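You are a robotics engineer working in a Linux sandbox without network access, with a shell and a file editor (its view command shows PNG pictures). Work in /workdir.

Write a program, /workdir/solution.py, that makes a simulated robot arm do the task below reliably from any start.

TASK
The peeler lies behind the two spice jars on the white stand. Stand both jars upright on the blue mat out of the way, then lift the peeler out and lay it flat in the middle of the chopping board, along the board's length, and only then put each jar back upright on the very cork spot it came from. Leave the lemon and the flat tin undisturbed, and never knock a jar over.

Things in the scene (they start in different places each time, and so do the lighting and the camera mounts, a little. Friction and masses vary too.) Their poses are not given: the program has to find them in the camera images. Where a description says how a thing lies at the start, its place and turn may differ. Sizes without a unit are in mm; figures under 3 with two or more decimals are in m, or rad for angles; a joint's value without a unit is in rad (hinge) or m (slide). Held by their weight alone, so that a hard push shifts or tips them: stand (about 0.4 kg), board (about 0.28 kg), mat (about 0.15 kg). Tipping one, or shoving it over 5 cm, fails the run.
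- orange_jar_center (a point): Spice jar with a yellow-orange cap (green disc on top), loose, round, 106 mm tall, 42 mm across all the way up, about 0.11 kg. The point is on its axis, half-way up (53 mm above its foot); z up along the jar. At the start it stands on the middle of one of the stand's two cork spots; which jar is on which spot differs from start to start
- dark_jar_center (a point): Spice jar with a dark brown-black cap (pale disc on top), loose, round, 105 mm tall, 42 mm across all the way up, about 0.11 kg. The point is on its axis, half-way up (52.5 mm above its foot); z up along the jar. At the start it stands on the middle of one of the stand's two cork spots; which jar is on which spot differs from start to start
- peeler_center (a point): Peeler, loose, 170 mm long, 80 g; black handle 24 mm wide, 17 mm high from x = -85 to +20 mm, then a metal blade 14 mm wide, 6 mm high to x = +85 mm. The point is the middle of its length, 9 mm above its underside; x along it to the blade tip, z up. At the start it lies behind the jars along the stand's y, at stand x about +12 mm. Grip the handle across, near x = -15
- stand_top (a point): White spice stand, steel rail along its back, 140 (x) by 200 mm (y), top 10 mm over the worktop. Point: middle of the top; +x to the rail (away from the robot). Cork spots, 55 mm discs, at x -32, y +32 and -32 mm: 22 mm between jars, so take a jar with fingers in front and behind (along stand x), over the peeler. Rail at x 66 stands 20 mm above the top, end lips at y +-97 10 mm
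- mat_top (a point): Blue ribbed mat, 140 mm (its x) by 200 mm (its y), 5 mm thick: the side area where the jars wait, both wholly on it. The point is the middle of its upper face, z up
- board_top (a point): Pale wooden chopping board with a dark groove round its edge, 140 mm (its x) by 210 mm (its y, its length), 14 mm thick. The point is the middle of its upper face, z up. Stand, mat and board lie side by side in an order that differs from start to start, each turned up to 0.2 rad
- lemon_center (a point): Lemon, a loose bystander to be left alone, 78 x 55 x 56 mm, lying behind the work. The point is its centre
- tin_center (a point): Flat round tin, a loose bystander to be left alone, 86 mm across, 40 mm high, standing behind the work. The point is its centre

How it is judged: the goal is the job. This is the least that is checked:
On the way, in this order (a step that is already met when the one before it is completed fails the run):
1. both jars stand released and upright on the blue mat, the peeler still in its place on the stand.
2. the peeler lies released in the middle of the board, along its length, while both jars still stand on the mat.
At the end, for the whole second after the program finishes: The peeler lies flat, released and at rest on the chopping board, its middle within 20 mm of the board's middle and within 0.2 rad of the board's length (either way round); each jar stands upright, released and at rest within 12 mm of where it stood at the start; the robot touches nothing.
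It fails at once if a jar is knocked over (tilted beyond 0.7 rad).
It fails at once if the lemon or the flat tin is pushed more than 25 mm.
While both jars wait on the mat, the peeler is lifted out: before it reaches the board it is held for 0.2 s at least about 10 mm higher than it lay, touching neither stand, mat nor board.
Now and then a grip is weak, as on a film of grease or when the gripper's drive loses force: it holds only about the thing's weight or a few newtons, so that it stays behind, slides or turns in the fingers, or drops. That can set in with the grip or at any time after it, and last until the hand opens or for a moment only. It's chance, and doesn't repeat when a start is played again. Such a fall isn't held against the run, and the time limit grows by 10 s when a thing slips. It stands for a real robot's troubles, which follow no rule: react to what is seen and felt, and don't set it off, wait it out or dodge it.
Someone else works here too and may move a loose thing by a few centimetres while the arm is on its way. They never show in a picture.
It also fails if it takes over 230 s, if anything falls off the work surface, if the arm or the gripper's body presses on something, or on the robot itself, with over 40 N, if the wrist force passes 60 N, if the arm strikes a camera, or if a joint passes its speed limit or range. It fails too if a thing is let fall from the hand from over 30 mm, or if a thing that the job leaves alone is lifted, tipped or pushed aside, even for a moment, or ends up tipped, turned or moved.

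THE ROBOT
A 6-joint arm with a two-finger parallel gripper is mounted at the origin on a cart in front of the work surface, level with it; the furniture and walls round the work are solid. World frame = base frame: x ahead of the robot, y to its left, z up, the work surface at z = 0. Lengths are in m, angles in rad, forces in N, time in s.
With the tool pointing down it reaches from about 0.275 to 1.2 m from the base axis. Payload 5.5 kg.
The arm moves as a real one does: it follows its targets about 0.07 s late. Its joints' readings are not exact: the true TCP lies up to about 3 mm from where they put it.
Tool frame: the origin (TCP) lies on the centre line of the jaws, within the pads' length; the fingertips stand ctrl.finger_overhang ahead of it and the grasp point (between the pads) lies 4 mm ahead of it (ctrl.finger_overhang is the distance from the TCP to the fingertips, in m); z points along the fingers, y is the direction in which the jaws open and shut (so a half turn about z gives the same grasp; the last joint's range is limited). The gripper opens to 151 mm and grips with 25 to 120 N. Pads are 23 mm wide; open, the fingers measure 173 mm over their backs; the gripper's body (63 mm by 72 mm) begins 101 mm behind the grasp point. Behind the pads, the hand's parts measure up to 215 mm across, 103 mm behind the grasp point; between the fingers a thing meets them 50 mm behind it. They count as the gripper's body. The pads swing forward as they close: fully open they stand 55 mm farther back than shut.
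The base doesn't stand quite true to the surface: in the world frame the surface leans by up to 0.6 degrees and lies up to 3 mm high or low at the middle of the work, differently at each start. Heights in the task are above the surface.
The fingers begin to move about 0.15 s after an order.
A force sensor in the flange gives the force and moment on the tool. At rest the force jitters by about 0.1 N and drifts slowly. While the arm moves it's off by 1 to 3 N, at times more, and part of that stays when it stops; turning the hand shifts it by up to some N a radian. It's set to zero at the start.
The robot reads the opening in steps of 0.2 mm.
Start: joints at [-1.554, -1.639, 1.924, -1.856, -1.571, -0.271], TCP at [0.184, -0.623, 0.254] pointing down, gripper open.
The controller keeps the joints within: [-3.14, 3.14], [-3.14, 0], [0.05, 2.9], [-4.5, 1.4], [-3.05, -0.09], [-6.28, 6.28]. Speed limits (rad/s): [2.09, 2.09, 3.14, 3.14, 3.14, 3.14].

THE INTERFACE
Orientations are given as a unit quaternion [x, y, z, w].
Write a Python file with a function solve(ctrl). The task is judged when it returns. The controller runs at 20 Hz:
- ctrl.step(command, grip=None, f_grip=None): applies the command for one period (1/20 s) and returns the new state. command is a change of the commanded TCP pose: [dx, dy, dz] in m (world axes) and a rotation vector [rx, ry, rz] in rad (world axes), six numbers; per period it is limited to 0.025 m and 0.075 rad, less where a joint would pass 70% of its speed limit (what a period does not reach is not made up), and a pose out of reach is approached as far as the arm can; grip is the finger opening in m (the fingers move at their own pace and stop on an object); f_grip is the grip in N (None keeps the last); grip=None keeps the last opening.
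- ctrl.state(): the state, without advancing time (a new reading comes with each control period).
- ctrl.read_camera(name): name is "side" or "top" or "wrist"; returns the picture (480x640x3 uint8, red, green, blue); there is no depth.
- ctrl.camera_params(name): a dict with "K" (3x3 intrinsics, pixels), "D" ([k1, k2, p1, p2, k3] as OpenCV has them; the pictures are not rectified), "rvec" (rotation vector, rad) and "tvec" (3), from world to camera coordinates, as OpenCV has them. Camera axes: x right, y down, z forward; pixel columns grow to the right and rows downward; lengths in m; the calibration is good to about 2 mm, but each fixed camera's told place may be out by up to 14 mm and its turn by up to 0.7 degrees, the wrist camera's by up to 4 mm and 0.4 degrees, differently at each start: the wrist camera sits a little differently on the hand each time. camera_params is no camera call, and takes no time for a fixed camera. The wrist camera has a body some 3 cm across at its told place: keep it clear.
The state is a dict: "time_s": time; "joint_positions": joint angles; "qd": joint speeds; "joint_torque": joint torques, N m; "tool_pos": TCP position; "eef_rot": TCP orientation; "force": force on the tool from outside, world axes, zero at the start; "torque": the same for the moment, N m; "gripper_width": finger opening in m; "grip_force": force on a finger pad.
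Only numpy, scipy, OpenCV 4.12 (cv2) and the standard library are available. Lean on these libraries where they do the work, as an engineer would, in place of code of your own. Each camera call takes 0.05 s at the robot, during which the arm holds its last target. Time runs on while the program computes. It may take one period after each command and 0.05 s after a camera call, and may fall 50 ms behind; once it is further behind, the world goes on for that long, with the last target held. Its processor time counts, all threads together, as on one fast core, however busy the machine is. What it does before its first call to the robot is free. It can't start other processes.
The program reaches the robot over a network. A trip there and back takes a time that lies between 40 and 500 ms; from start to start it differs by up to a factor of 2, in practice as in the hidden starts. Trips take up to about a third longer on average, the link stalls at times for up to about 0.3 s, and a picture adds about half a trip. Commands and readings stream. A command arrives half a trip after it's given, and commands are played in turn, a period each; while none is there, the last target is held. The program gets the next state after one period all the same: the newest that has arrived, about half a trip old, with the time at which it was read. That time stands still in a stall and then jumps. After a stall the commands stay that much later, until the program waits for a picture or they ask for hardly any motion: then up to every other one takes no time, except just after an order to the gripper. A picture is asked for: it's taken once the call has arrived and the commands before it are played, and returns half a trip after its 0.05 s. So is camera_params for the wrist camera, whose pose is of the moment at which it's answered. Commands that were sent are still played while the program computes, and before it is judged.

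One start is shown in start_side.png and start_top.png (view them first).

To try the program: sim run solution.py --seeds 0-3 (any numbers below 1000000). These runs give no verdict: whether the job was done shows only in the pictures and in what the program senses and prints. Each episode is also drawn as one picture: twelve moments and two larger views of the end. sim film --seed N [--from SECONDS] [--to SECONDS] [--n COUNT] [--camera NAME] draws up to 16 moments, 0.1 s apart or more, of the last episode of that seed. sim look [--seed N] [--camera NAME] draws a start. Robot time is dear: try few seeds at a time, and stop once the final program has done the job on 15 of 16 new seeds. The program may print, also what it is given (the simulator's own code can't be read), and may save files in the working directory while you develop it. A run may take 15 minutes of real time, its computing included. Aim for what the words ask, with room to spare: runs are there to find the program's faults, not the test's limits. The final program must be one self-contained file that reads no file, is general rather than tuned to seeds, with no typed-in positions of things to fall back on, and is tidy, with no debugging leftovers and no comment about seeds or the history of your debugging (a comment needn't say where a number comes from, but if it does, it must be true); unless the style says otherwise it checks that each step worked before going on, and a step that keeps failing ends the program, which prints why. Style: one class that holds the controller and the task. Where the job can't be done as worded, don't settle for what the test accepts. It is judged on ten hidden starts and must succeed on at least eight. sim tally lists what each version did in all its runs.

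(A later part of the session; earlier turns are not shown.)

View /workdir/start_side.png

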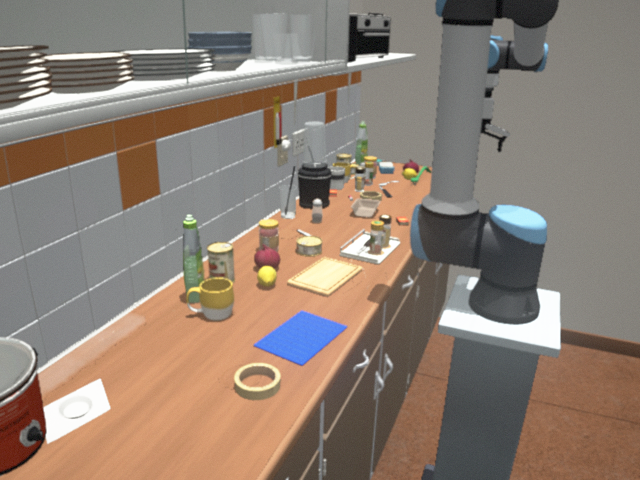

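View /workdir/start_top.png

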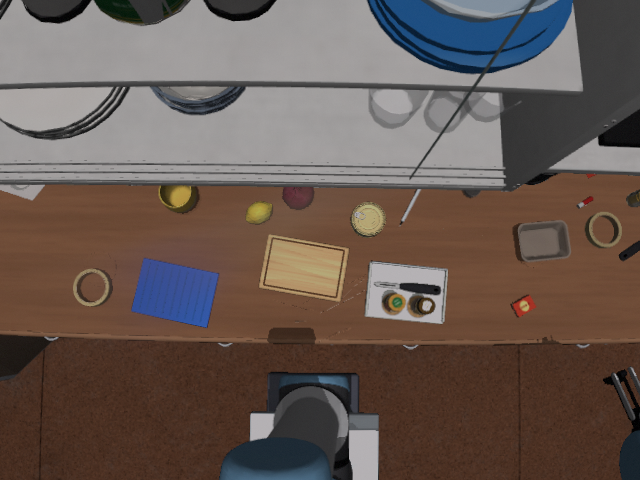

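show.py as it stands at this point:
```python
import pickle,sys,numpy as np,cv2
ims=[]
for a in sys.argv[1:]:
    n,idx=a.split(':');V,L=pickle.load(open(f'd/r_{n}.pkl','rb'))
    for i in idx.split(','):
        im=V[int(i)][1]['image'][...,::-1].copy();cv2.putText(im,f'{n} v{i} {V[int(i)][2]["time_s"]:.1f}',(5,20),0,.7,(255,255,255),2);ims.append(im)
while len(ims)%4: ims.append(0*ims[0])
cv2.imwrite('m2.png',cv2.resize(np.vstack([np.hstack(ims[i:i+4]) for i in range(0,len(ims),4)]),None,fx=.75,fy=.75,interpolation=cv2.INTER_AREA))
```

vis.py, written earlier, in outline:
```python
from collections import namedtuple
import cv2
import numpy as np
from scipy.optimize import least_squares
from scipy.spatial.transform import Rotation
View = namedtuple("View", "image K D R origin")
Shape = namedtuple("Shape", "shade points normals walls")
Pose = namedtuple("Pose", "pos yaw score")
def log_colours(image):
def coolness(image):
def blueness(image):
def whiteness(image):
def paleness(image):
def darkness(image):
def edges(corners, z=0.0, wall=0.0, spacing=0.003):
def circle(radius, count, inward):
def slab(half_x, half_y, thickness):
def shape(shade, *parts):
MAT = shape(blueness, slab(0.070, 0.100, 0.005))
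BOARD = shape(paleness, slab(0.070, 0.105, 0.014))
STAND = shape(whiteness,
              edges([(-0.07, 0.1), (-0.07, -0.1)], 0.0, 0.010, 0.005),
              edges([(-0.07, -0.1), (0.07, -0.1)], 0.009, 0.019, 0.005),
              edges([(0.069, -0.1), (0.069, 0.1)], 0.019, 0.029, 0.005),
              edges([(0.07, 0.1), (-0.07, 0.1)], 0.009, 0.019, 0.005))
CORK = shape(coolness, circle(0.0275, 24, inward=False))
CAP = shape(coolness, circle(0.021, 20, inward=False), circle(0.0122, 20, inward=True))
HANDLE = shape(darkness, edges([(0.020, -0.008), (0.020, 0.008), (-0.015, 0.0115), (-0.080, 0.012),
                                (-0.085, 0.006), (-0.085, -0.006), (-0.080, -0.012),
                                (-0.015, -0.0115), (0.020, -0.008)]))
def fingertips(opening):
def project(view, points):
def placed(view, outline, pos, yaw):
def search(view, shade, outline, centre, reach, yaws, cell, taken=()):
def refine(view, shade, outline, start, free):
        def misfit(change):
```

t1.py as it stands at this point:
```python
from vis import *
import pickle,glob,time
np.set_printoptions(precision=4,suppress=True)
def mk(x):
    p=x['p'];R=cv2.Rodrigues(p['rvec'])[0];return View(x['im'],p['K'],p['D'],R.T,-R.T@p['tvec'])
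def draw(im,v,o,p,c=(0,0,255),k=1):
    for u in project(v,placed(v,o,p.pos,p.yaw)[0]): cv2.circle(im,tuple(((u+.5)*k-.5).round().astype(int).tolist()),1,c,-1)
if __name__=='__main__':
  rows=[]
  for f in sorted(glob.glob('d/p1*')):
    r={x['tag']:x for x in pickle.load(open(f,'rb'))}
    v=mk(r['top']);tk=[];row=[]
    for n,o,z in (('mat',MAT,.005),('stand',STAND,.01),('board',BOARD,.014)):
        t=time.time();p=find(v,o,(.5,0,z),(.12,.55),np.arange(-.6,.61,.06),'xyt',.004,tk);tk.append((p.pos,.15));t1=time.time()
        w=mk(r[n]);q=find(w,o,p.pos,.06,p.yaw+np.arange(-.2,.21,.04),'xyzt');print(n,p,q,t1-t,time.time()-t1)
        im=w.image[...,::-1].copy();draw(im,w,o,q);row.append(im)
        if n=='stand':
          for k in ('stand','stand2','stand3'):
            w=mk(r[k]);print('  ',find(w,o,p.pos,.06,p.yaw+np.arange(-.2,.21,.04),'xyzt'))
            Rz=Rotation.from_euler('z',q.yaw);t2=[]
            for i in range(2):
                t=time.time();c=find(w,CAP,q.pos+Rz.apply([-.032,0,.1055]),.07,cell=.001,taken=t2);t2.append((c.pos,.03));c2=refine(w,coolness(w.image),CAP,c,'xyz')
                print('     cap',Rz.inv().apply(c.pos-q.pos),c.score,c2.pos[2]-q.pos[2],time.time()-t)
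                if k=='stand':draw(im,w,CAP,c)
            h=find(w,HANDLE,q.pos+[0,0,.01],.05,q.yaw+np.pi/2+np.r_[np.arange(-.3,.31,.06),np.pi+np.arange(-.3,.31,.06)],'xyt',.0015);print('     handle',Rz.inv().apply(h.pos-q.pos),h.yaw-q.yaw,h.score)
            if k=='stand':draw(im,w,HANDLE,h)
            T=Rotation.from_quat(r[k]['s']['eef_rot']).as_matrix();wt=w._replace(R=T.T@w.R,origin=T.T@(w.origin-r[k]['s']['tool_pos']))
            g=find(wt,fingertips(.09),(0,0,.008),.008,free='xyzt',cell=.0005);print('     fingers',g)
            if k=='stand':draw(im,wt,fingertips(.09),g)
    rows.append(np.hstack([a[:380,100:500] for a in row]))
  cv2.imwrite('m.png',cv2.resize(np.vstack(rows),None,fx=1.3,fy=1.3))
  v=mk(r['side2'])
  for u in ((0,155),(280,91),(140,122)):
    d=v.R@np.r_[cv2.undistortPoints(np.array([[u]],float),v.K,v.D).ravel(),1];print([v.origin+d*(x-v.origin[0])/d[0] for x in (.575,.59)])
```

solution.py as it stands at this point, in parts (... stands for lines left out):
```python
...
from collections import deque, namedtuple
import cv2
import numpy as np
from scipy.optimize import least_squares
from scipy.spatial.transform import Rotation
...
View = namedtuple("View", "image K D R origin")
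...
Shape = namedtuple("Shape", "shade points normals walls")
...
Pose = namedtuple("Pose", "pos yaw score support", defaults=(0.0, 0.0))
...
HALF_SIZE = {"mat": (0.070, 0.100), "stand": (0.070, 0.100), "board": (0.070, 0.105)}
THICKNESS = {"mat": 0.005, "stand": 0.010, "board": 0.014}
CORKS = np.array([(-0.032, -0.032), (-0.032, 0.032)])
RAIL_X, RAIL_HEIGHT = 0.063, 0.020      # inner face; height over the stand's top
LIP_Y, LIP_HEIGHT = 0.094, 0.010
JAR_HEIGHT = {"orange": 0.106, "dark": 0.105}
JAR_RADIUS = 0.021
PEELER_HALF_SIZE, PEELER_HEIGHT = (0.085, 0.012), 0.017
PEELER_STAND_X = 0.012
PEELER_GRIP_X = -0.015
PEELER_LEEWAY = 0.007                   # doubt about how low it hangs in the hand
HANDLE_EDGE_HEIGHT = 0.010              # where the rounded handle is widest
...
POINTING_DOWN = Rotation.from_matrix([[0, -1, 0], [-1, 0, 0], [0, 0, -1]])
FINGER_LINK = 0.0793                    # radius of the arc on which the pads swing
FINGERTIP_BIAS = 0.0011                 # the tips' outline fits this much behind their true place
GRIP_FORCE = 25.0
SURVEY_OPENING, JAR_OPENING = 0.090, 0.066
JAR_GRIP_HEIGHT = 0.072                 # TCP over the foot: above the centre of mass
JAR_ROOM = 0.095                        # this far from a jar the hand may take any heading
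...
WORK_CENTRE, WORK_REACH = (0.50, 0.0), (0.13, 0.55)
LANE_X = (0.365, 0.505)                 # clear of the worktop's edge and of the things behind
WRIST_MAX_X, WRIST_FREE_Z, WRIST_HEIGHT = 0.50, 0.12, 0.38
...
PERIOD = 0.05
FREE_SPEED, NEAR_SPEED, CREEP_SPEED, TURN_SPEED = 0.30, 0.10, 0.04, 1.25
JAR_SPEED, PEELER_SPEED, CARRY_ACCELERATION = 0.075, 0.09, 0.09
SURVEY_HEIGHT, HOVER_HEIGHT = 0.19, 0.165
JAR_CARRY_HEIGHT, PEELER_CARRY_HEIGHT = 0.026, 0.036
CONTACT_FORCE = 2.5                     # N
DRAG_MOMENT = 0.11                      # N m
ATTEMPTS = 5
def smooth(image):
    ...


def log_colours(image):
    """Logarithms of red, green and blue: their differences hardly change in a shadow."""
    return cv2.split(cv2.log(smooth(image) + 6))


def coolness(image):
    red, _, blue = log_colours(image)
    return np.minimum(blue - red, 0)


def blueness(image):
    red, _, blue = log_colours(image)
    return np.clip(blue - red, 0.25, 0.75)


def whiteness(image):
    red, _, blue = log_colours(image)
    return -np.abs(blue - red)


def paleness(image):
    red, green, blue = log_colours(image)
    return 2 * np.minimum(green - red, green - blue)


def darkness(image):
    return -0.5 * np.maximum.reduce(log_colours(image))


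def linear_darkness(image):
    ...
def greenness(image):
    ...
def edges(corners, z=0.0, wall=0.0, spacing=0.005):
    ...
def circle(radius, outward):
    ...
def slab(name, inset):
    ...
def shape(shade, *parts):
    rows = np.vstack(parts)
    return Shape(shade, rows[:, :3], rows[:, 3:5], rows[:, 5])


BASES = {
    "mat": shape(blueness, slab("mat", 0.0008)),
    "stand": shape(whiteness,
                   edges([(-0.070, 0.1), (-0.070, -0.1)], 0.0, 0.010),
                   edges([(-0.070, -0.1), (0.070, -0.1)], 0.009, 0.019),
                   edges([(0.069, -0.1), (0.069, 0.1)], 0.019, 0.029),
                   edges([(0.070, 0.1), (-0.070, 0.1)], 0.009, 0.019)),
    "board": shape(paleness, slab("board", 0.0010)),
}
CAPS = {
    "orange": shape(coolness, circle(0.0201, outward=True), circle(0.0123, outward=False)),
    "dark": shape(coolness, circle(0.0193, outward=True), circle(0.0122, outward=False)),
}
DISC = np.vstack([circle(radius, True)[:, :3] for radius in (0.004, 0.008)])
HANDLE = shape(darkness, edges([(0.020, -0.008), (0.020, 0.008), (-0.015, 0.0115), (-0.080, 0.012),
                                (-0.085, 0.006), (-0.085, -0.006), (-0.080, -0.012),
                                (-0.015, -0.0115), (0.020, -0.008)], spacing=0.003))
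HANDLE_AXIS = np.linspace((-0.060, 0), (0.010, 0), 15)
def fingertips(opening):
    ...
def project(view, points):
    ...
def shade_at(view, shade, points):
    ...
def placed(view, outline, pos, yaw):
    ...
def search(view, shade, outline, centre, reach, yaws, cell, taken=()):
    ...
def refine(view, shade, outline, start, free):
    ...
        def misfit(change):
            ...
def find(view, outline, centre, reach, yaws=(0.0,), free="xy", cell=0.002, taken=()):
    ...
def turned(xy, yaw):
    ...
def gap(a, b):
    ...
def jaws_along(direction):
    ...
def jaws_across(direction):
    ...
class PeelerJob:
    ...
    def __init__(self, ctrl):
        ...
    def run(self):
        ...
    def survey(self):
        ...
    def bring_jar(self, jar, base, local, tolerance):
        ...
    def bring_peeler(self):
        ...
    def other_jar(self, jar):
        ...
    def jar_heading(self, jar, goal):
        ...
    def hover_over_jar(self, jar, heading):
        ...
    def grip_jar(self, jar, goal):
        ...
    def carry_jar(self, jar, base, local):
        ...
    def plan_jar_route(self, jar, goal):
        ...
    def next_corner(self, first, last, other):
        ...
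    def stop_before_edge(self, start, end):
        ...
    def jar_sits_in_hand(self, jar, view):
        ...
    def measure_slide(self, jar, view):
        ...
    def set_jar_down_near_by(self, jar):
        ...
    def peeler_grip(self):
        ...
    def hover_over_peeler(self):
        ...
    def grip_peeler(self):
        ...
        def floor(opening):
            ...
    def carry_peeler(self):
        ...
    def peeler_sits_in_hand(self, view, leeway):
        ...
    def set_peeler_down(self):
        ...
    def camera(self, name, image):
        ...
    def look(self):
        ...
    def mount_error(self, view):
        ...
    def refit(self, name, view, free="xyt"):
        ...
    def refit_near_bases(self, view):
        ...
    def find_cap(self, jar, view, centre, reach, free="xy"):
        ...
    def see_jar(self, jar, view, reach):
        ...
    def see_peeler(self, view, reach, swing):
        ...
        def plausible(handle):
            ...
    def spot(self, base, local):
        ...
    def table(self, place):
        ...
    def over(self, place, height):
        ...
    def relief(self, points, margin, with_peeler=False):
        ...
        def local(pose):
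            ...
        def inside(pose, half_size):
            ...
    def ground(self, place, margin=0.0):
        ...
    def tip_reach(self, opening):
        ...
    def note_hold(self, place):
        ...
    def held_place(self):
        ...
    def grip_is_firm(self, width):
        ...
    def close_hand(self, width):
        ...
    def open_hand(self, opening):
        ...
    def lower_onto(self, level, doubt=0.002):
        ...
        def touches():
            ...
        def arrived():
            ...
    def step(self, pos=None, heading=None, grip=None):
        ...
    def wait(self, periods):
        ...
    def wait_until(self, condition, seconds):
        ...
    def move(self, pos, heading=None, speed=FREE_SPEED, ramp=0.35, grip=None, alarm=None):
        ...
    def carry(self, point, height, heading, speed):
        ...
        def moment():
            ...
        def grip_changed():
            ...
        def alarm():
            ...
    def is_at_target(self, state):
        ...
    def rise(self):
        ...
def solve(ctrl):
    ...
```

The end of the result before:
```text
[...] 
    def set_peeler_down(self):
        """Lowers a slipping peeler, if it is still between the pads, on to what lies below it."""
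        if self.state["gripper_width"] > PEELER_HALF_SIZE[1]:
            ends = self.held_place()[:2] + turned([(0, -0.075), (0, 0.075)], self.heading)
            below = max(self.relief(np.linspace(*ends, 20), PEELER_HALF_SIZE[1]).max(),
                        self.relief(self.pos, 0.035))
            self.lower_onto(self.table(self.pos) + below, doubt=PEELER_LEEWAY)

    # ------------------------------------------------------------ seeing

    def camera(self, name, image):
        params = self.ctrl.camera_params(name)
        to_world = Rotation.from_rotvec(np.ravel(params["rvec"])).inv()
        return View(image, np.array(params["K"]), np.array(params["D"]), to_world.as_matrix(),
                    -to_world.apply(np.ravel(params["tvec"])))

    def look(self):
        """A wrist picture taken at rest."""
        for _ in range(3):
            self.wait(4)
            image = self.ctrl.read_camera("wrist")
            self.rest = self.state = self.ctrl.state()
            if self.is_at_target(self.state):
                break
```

```bash
cd /workdir; python3 show.py 71428:2,23,24,26 76622:4,8,9,11 ; grep -E " v(23|24) " d/r_71428.txt | cut -c1-200;  grep -E " v(3|4|5|8|9|11) " d/r_76622.txt | cut -c1-200; grep -E "refit \['board|see_peeler|plan_" d/r_92476.txt | cut -c1-170; grep -h "find_cap \['dark" d/r_*.txt | grep -o "score=[0-9.]*" | cut -c7-9 | sort | uniq -c;  grep -h "find_cap \['orange" d/r_*.txt | grep -o "score=[0-9.]*" | cut -c7-9 | sort | uniq -c
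```

View /workdir/m2.png

```text
  92.2 v23 refit ['mat'] None Pose(pos=([0.5211, 0.353 , 0.0047]), yaw=(0.07764794594005568), score=0.8529411764705882, support=(43.99999999999996))
  92.2 v23 find_cap ['dark'] Pose(pos=([0.4982, 0.296 , 0.0996]), yaw=(0.0), score=0.6, support=(22.09606042696296)) [-0.0001  0.0001 -0.0001]
  92.2 v23 see_jar ['dark'] True [ 0.4982  0.296  -0.0054]
  94.4 v24 find_cap ['dark'] None None
  94.4 v24 see_jar ['dark'] False [ 0.4982  0.296  -0.0054]
  94.4 v24 grip_jar ['dark'] False 
  10.4 v3 refit ['stand'] None Pose(pos=([0.4671, 0.0677, 0.0067]), yaw=(0.05960176243505247), score=0.9264705882352942, support=(48.00000000000006))
  10.4 v3 find_cap ['dark'] Pose(pos=([0.4323, 0.0988, 0.1113]), yaw=(0.0), score=0.8875, support=(31.673492298596965)) [-0.0002  0.0004 -0.0004]
  10.4 v3 find_cap ['dark'] Pose(pos=([0.4324, 0.0987, 0.1117]), yaw=(0.0), score=0.8875, support=(31.673492298596965)) [ 0.     -0.0001  0.    ]
  10.4 v3 see_jar ['dark'] True [0.4324 0.0987 0.0067]
  12.3 v4 find_cap ['dark'] Pose(pos=([0.4324, 0.0973, 0.1158]), yaw=(0.0), score=0.6375, support=(21.9936767938574)) [ 0.0001 -0.0014  0.0041]
  12.3 v4 find_cap ['dark'] Pose(pos=([0.4321, 0.0991, 0.1117]), yaw=(0.0), score=0.65, support=(24.153430401227624)) [-0.0003  0.0019  0.    ]
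  12.3 v4 see_jar ['dark'] True [0.4321 0.0991 0.0067]
  13.2 v4 close_hand [] True (0.039894, 25.408409075753298)
  13.2 v4 grip_jar ['dark'] True 
  14.4 v5 refit ['stand'] None Pose(pos=([0.4671, 0.0677, 0.0067]), yaw=(0.05960176243505247), score=0.9264705882352942, support=(48.00000000000006))
  14.4 v5 find_cap ['dark'] Pose(pos=([0.4321, 0.0989, 0.1277]), yaw=(0.0), score=0.7, support=(27.546009500260453)) [-0.0001 -0.0002  0.    ]
  14.4 v5 jar_sits_in_hand ['dark'] True 
  14.4 v5 plan_jar_route ['dark'] ([(([0.4292, 0.1283]), (0.09692154397988517), 0.04), (([0.4292, 0.1283]), (-1.7443446881876818), 0.04)], 0.026) 
  27.4 v8 refit ['mat'] None Pose(pos=([0.5409, 0.3539, 0.0017]), yaw=(-0.17542897815576006), score=0.7132352941176471, support=(45.999999999999964))
  27.4 v8 find_cap ['dark'] Pose(pos=([0.5217, 0.4129, 0.1277]), yaw=(0.0), score=0.6875, support=(24.451732432055206)) [-0.0002  0.0001  0.    ]
  27.4 v8 jar_sits_in_hand ['dark'] True 
  27.4 v8 carry_jar ['dark', 'mat'] True 
  29.9 v8 lower_onto [] None ('below expected mm', (1.0), 'F', (9.8))
  32.1 v9 refit ['mat'] None Pose(pos=([0.5406, 0.3537, 0.0017]), yaw=(-0.17351042115797619), score=0.8308823529411765, support=(49.000000000000014))
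  32.1 v9 find_cap ['dark'] None None
  32.1 v9 see_jar ['dark'] False [0.5219 0.4128 0.0007]
  34.8 v11 refit ['mat'] None Pose(pos=([0.5402, 0.3534, 0.0017]), yaw=(-0.17292896474028396), score=0.9558823529411765, support=(56.00000000000002))
  34.8 v11 find_cap ['dark'] None None
  34.8 v11 see_jar ['dark'] False [0.5219 0.4128 0.0007]
   8.2 v2 refit ['board'] None Pose(pos=([ 0.4567, -0.0146,  0.012 ]), yaw=(-0.15579462322372123), score=0.9785714285714285, support=(54.0))
   8.2 v2 see_peeler [] True Pose(pos=([ 0.5392, -0.3517,  0.0095]), yaw=(1.5361945445484115), score=1.0, support=(12.781210765182333))
  16.4 v5 plan_jar_route ['dark'] ([(([ 0.4953, -0.2898]), (-0.0370532385270641), 0.04), (([ 0.4953, -0.2898]), (-1.4999757594495766), 0.04)], 0.026) 
  20.9 v6 plan_jar_route ['dark'] ([(([ 0.4862, -0.1621]), (-1.4999757594495766), 0.075)], (0.026000000000000002)) 
  24.3 v7 plan_jar_route ['dark'] ([(([0.4439, 0.4349]), (-1.4999757594495766), 0.075)], 0.026) 
  26.2 v8 refit ['board'] None Pose(pos=([ 0.4563, -0.0143,  0.012 ]), yaw=(-0.15822773568411302), score=0.7214285714285714, support=(36.00000000000008))
  26.2 v8 plan_jar_route ['dark'] ([(([0.4439, 0.4349]), (-1.4999757594495766), 0.075)], 0.026) 
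  49.3 v13 plan_jar_route ['orange'] ([(([ 0.4863, -0.2925]), (-1.5030120765949988), 0.075)], 0.026) 
  52.2 v14 plan_jar_route ['orange'] ([(([ 0.4772, -0.1588]), (-1.5030120765949988), 0.075)], (0.026000000000000002)) 
  55.7 v15 refit ['board'] None Pose(pos=([ 0.4566, -0.013 ,  0.012 ]), yaw=(-0.15576333551685964), score=0.6, support=(27.000000000000007))
  55.7 v15 plan_jar_route ['orange'] ([(([0.4444, 0.325 ]), (-1.5030120765949988), 0.075)], 0.026) 
  72.6 v18 see_peeler [] True Pose(pos=([ 0.5394, -0.3512,  0.0095]), yaw=(1.5337939330204597), score=0.9879518072289156, support=(12.771136140914212))
  74.5 v19 see_peeler [] True Pose(pos=([ 0.5392, -0.3518,  0.0095]), yaw=(1.5326627206778387), score=0.927710843373494, support=(8.761408784984326))
  89.7 v21 refit ['board'] None Pose(pos=([ 0.4565, -0.0145,  0.012 ]), yaw=(-0.1552123820365638), score=0.6357142857142857, support=(39.00000000000007))
  97.4 v22 refit ['board'] None Pose(pos=([ 0.4567, -0.0147,  0.012 ]), yaw=(-0.15392203459740708), score=0.8642857142857143, support=(52.000000000000036))
  97.4 v22 see_peeler [] True Pose(pos=([ 0.4574, -0.013 ,  0.012 ]), yaw=(1.4194849438546087), score=0.9759036144578314, support=(12.761408784984337))
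 104.3 v25 plan_jar_route ['orange'] ([(([0.4224, 0.1324]), (-1.6817561568104664), 0.075)], 0.026) 
 109.5 v26 plan_jar_route ['orange'] ([(([ 0.395 , -0.1135]), (-1.6817561568104664), 0.075)], 0.026) 
 114.5 v27 refit ['board'] None Pose(pos=([ 0.455 , -0.0273,  0.012 ]), yaw=(-0.15254929757896568), score=0.6428571428571429, support=(24.999999999999947))
 114.5 v27 plan_jar_route ['orange'] ([(([ 0.4461, -0.2567]), (-1.2280705783200032), 0.075)], (0.026000000000000002)) 
 119.5 v28 plan_jar_route ['orange'] ([(([ 0.4913, -0.3835]), (-1.2280705783200034), 0.075)], (0.026000000000000002)) 
 135.3 v33 plan_jar_route ['dark'] ([(([0.4152, 0.1198]), (-1.6585861730709923), 0.075)], 0.026) 
 142.2 v34 plan_jar_route ['dark'] ([(([ 0.395 , -0.1097]), (-1.6585861730709925), 0.075)], 0.026) 
 146.9 v35 refit ['board'] None Pose(pos=([ 0.455 , -0.0273,  0.012 ]), yaw=(-0.15436846503065546), score=0.6714285714285714, support=(31.00000000000008))
 146.9 v35 plan_jar_route ['dark'] ([(([ 0.4576, -0.2179]), (-1.0458565604138605), 0.075)], 0.026) 
 151.6 v36 plan_jar_route ['dark'] ([(([ 0.4992, -0.2897]), (-1.0458565604138608), 0.075)], (0.026000000000000002)) 
 154.2 v37 plan_jar_route ['dark'] ([(([ 0.4965, -0.3207]), (-0.07122821138489943), 0.04)], 0.026) 
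      7 0.5
     31 0.6
     43 0.7
     73 0.8
      5 0.9
      4 0.6
     14 0.7
     75 0.8
     46 0.9
```

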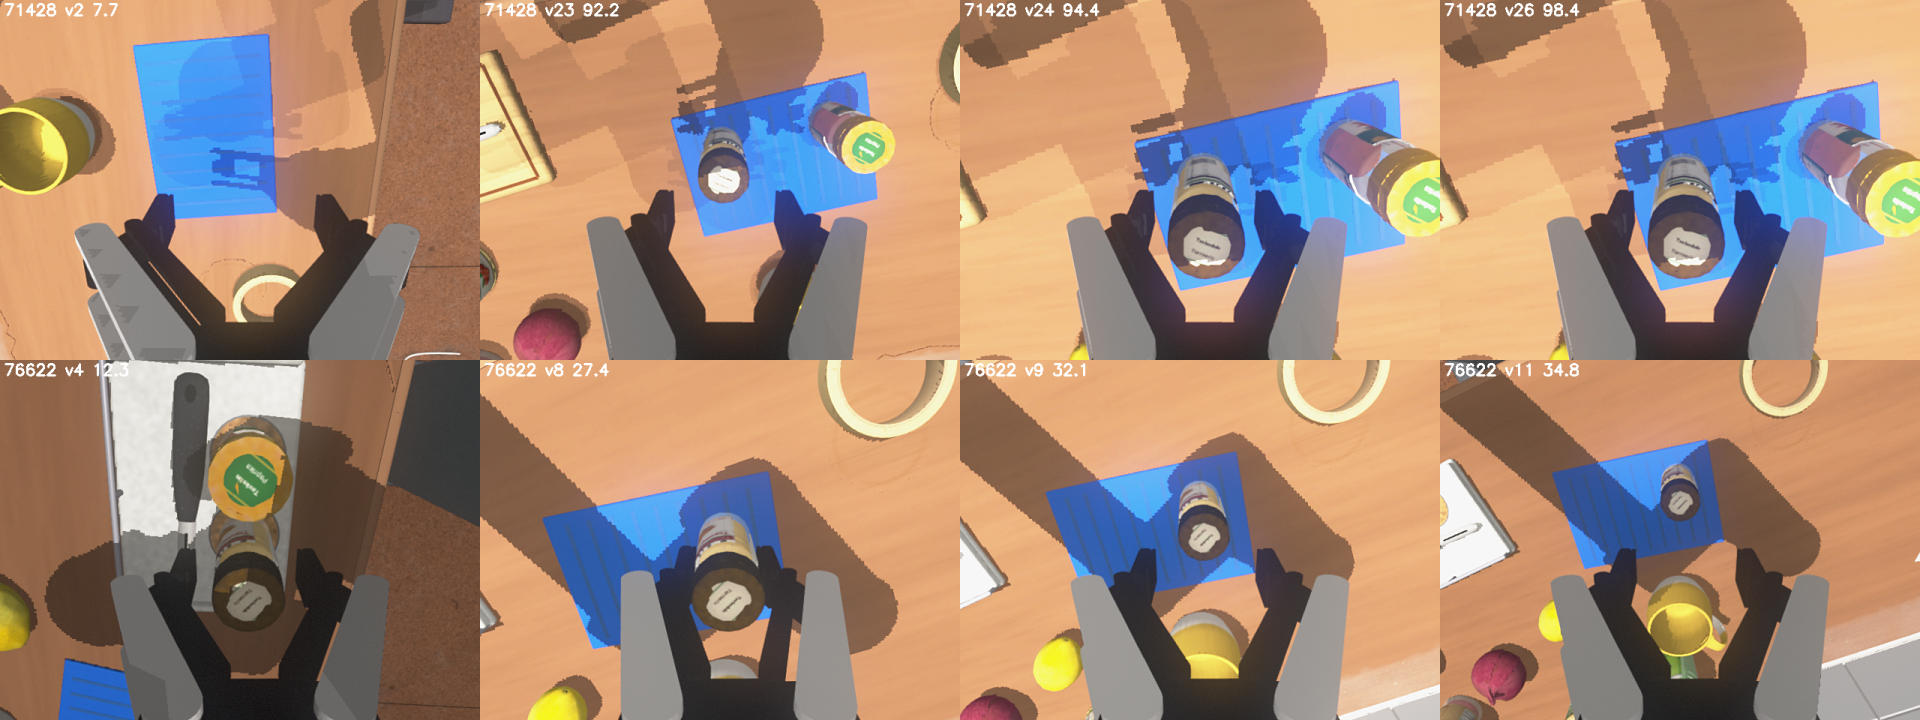

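```bash
cd /workdir; cat > t7.py <<'E'
import pickle,glob,re,numpy as np,cv2
from solution import *
np.set_printoptions(precision=4,suppress=True)
def lb(im): return log_colours(im)[2]
def lbc(im): r,g,b=log_colours(im);return .5*b+np.minimum(b-r,.2)*.5
def cg(im): r,g,b=log_colours(im);return np.minimum(b-r,.3)+.5*np.minimum(g-r,.3)
def c3(im): r,g,b=log_colours(im);return np.minimum(b-r,.3)
var={'dark':dict(cool=coolness,lb=lb,lbc=lbc),'orange':dict(cool=coolness,c3=c3,cg=cg)}
res={(j,k):[] for j in var for k in var[j]};B={0:[],7:[],9:[],11:[]}
num=lambda s:np.array([float(x) for x in s.split(',')])
for f in sorted(glob.glob('d/r_*.txt')):
    V,L=pickle.load(open(f[:-3]+'pkl','rb'));seen={};last={};b0=None
    for l in open(f):
        m=re.match(r"\s*\S+ v(\d+) find_cap \['(\w+)'\] (?:Pose\(pos=\(\[(.*?)\]|None)",l)
        if m:
            i,j=int(m[1]),m[2]
            if m[3]: last[j]=num(m[3])
            if i>2 and j in last: seen[i,j]=last[j].copy()
        m=re.match(r"\s*\S+ v(\d+) refit \['board'\] None Pose\(pos=\(\[(.*?)\]\), yaw=\((.*?)\)",l)
        if m:
            if b0 is None: b0=num(m[2]),float(m[3]);continue
            for k in B:
                sh=(lambda im:cv2.morphologyEx(paleness(im),cv2.MORPH_CLOSE,np.ones((k,k)))) if k else paleness
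                p=find(View(**V[int(m[1])][1]),BASES['board']._replace(shade=sh),b0[0],.07,b0[1]+np.arange(-.32,.33,.04),'xyt');B[k].append((gap(p.pos,b0[0])*1e3,p.score,p.support))
    for (i,j),c in seen.items():
        c=c.copy()
        if f.endswith('71428.txt') and j=='dark' and c[2]<.105: c[2]=.1097
        v=View(**V[i][1])
        for k,sh in var[j].items():
            p=find(v,CAPS[j]._replace(shade=sh),c,.05,free='xyz',cell=.001);q=find(v,CAPS[j]._replace(shade=sh),c,.05,free='xyz',cell=.001,taken=[(p.pos,.015)])
            res[j,k].append((p.score,gap(p.pos,c)*1e3,(p.pos[2]-c[2])*1e3,q.score))
for k,r in res.items():
    r=np.array(r);print(k,len(r),'score',np.percentile(r[:,0],[0,3,10,50]),'xy',np.percentile(r[:,1],[50,90,97,100]).round(1),'z',np.percentile(r[:,2],[0,5,50,95,100]).round(1),'2nd',np.percentile(r[:,3],[50,90,100]))
for k,r in B.items():
    r=np.array(r);ok=(r[:,1]>.4)&(r[:,2]>12);print(k,len(r),ok.sum(),np.sort(r[ok,0])[-6:].round(1),np.percentile(r[:,1],[0,50]))
E
python3 t7.py; python3 show.py 92476:22,27,35 71428:0
```

View /workdir/m2.png

```text
('dark', 'cool') 115 score [0.175  0.3552 0.5875 0.7625] xy [ 0.6  1.7  2.  64.1] z [-28.7  -9.    0.7   4.   56.9] 2nd [0.225  0.5075 0.65  ]
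('dark', 'lb') 115 score [0.5375 0.5677 0.6    0.6625] xy [0.7 2.5 3.2 5.9] z [-20.7  -3.1  -0.1   2.4  19.3] 2nd [0.3    0.475  0.6875]
('dark', 'lbc') 115 score [0.6375 0.7302 0.75   0.8   ] xy [0.6 2.3 2.7 6.1] z [-26.   -3.    1.1   3.1  19.8] 2nd [0.275  0.4575 0.65  ]
('orange', 'cool') 90 score [0.725  0.7584 0.8    0.85  ] xy [0.6 1.6 2.  2.4] z [-5.  -4.2 -1.3  1.   1.7] 2nd [0.2437 0.425  0.6125]
('orange', 'c3') 90 score [0.7375 0.7709 0.7875 0.85  ] xy [0.8 1.7 2.1 2.3] z [-5.1 -4.1 -1.6  0.9  1.7] 2nd [0.2625 0.4263 0.6125]
('orange', 'cg') 90 score [0.7375 0.7834 0.8237 0.8625] xy [0.7 1.5 1.8 2.2] z [-4.4 -3.6 -1.4  1.3  2.2] 2nd [0.3    0.4388 0.6125]
0 31 27 [ 2.   2.3 12.8 12.9 15.4 16.7] [0.3214 0.6071]
7 31 26 [ 1.3  1.3  1.7  1.7  2.4 16. ] [0.3    0.5714]
9 31 26 [1.2 1.2 1.3 1.7 1.8 3. ] [0.3071 0.5571]
11 31 26 [1.2 1.2 1.7 1.8 2.5 3. ] [0.2929 0.5571]
```

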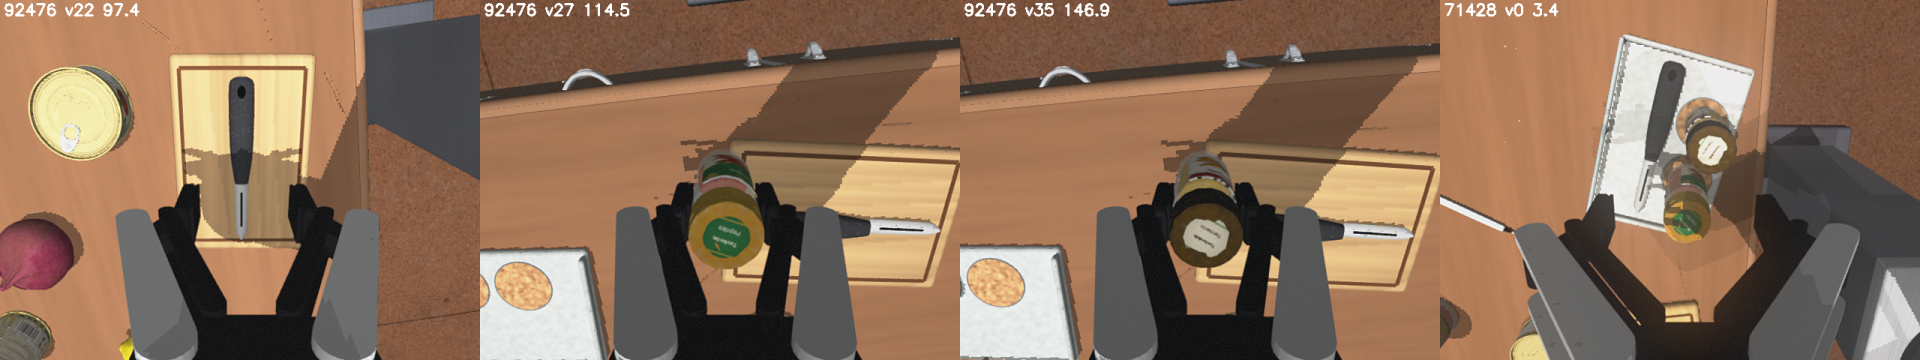

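```bash
cd /workdir; python3 - <<'E'
s=open('solution.py').read()
def rep(a,b,n=1):
    global s
    assert s.count(a)==n,(a,s.count(a)); s=s.replace(a,b)
a=s.index('def coolness');b=s.index('def blueness')
s=s[:a]+'''def not_orange(image):
    red, green, blue = log_colours(image)
    return np.minimum(blue - red, 0.3) + 0.5 * np.minimum(green - red, 0.3)


def not_brown(image):
    """Half brightness and half colour, as glare washes the colour out of dark things."""
    red, _, blue = log_colours(image)
    return 0.5 * (blue + np.minimum(blue - red, 0.2))


'''+s[b:]
rep('''def paleness(image):
    red, green, blue = log_colours(image)
    return 2 * np.minimum(green - red, green - blue)''','''def paleness(image):
    """High on pale wood, with the groove filled in so that it cannot pass for the edge."""
    red, green, blue = log_colours(image)
    return cv2.morphologyEx(2 * np.minimum(green - red, green - blue), cv2.MORPH_CLOSE, np.ones((9, 9)))''')
rep('"orange": shape(coolness','"orange": shape(not_orange');rep('"dark": shape(coolness','"dark": shape(not_brown')
open('solution.py','w').write(s)
E
cat > t8.py <<'E'
import pickle,glob,re,numpy as np,cv2
from solution import *
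from t1 import mk
np.set_printoptions(precision=3,suppress=True)
num=lambda s:np.array([float(x) for x in s.split(',')])
G={'dark':[],'orange':[]};F=[];dz=[]
for f in sorted(glob.glob('d/p1*')):
    r={x['tag']:x for x in pickle.load(open(f,'rb'))};v=mk(r['top']);tk=[]
    for n,o in BASES.items():
        p=find(v,o,(.5,0,THICKNESS[n]),WORK_REACH,np.arange(-.72,.73,.06),'xyt',.004,tk);tk.append((p.pos,.15))
    print(p)
for f in sorted(glob.glob('d/r_*.txt')):
    V,L=pickle.load(open(f[:-3]+'pkl','rb'));seen={};T=open(f).read()
    m=re.search(r"refit \['board'\] None Pose\(pos=\(\[(.*?)\]\), yaw=\((.*?)\)",T);b=num(m[1]);i=np.argmin([gap(V[i][2]['tool_pos'],b) for i in range(3)])
    v=View(**V[i][1]);old=lambda im:(lambda r,g,b:2*np.minimum(g-r,g-b))(*log_colours(im))
    dz.append([find(v,o,b,.03,[float(m[2])],'xyzt').pos[2] for o in(BASES['board'],BASES['board']._replace(shade=old))])
    for l in open(f):
        m=re.match(r"\s*\S+ v(\d+) find_cap \['(\w+)'\] Pose\(pos=\(\[(.*?)\]",l)
        if m and int(m[1])>2: seen[int(m[1]),m[2]]=num(m[3])
    for (i,j),c in seen.items():
        v=View(**V[i][1]);p=find(v,CAPS[j],c,.05,free='xyz',cell=.001);G[j].append((shade_at(v,greenness,p.pos+DISC),p.score,(p.pos[2]-c[2])*1e3))
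        if abs(p.pos[2]-c[2])>.005: print(f,i,j,p,c)
        for jj in CAPS:
            q=find(v,CAPS[jj],c,.07,free='xyz',cell=.001,taken=[(c,.015)]);g=shade_at(v,greenness,q.pos+DISC)
            if q.score>.45 and (g>.1)==(jj=='orange') and jj==j: F.append((f,i,jj,q.score,(q.pos-c).round(3),round(float(g),2)))
for j in G: print(j,np.percentile(G[j],[0,5,50,95,100],axis=0).T)
print(np.diff(dz,axis=1).ravel()*1e3)
for x in F: print(x)
V,L=pickle.load(open('d/r_71428.pkl','rb'));v=View(**V[0][1]);p=find(v,CAPS['orange'],[.4108,-.2844,.117],.05,free='xyz',cell=.001);print(p,shade_at(v,greenness,p.pos+DISC))
E
sed -i 's/^from vis import \*/from solution import */' t1.py; python3 t8.py
```

```text
Pose(pos=array([ 0.479, -0.339,  0.014]), yaw=np.float64(-0.13214986155244393), score=1.0, support=np.float64(56.00000000000006))
Pose(pos=array([ 0.442, -0.092,  0.014]), yaw=np.float64(-0.17569713570818163), score=1.0, support=np.float64(55.99999999999993))
Pose(pos=array([ 0.54 , -0.345,  0.014]), yaw=np.float64(-0.03704274337597699), score=1.0, support=np.float64(56.000000000000036))
Pose(pos=array([0.462, 0.094, 0.014]), yaw=np.float64(-0.14624578363564344), score=1.0, support=np.float64(56.00000000000006))
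d/r_10780.txt 20 dark Pose(pos=array([0.455, 0.157, 0.109]), yaw=np.float64(0.0), score=0.8, support=np.float64(27.339927645727673)) [0.461 0.157 0.09 ]
d/r_71428.txt 16 dark Pose(pos=array([0.496, 0.296, 0.106]), yaw=np.float64(0.0), score=0.7875, support=np.float64(28.41936105830011)) [0.498 0.296 0.1  ]
d/r_71428.txt 23 dark Pose(pos=array([0.496, 0.297, 0.107]), yaw=np.float64(0.0), score=0.775, support=np.float64(27.120996302388438)) [0.498 0.296 0.1  ]
d/r_71428.txt 25 dark Pose(pos=array([0.496, 0.297, 0.107]), yaw=np.float64(0.0), score=0.775, support=np.float64(27.120996302388438)) [0.498 0.296 0.101]
d/r_71428.txt 27 dark Pose(pos=array([0.496, 0.296, 0.106]), yaw=np.float64(0.0), score=0.8, support=np.float64(28.930909494954953)) [0.498 0.296 0.1  ]
d/r_71428.txt 29 dark Pose(pos=array([0.495, 0.297, 0.107]), yaw=np.float64(0.0), score=0.775, support=np.float64(27.120996302388434)) [0.498 0.296 0.101]
d/r_71428.txt 31 dark Pose(pos=array([0.496, 0.296, 0.107]), yaw=np.float64(0.0), score=0.775, support=np.float64(27.120996302388434)) [0.498 0.296 0.101]
d/r_71428.txt 33 dark Pose(pos=array([0.495, 0.296, 0.108]), yaw=np.float64(0.0), score=0.775, support=np.float64(27.120996302388438)) [0.498 0.296 0.1  ]
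d/r_93112.txt 10 dark Pose(pos=array([0.494, 0.387, 0.108]), yaw=np.float64(0.0), score=0.8625, support=np.float64(31.198863804798908)) [0.497 0.388 0.1  ]
d/r_93112.txt 31 dark Pose(pos=array([0.494, 0.387, 0.108]), yaw=np.float64(0.0), score=0.85, support=np.float64(31.56850117350215)) [0.496 0.387 0.101]
dark [[-0.069 -0.064 -0.037 -0.     0.006]
 [ 0.637  0.738  0.8    0.863  0.912]
 [-3.381 -1.043  1.388  6.766 19.791]]
orange [[ 0.183  0.272  0.613  0.711  0.72 ]
 [ 0.738  0.793  0.863  0.95   0.975]
 [-4.418 -3.585 -1.433  1.313  2.208]]
[0.265 0.205 0.214 0.292 0.299 0.385 0.276 0.368]
('d/r_10780.txt', 9, 'dark', 0.5625, array([-0.029,  0.004,  0.002]), -0.11)
('d/r_10780.txt', 25, 'dark', 0.5625, array([-0.029,  0.002,  0.001]), -0.11)
('d/r_87400.txt', 9, 'dark', 0.5875, array([-0.029, -0.001,  0.004]), -0.11)
('d/r_87400.txt', 10, 'dark', 0.4625, array([-0.034, -0.   , -0.006]), -0.16)
('d/r_87400.txt', 26, 'dark', 0.65, array([-0.029, -0.001,  0.004]), -0.12)
Pose(pos=array([ 0.413, -0.281,  0.12 ]), yaw=np.float64(0.0), score=0.925, support=np.float64(36.55128555950744)) 0.1490517
```

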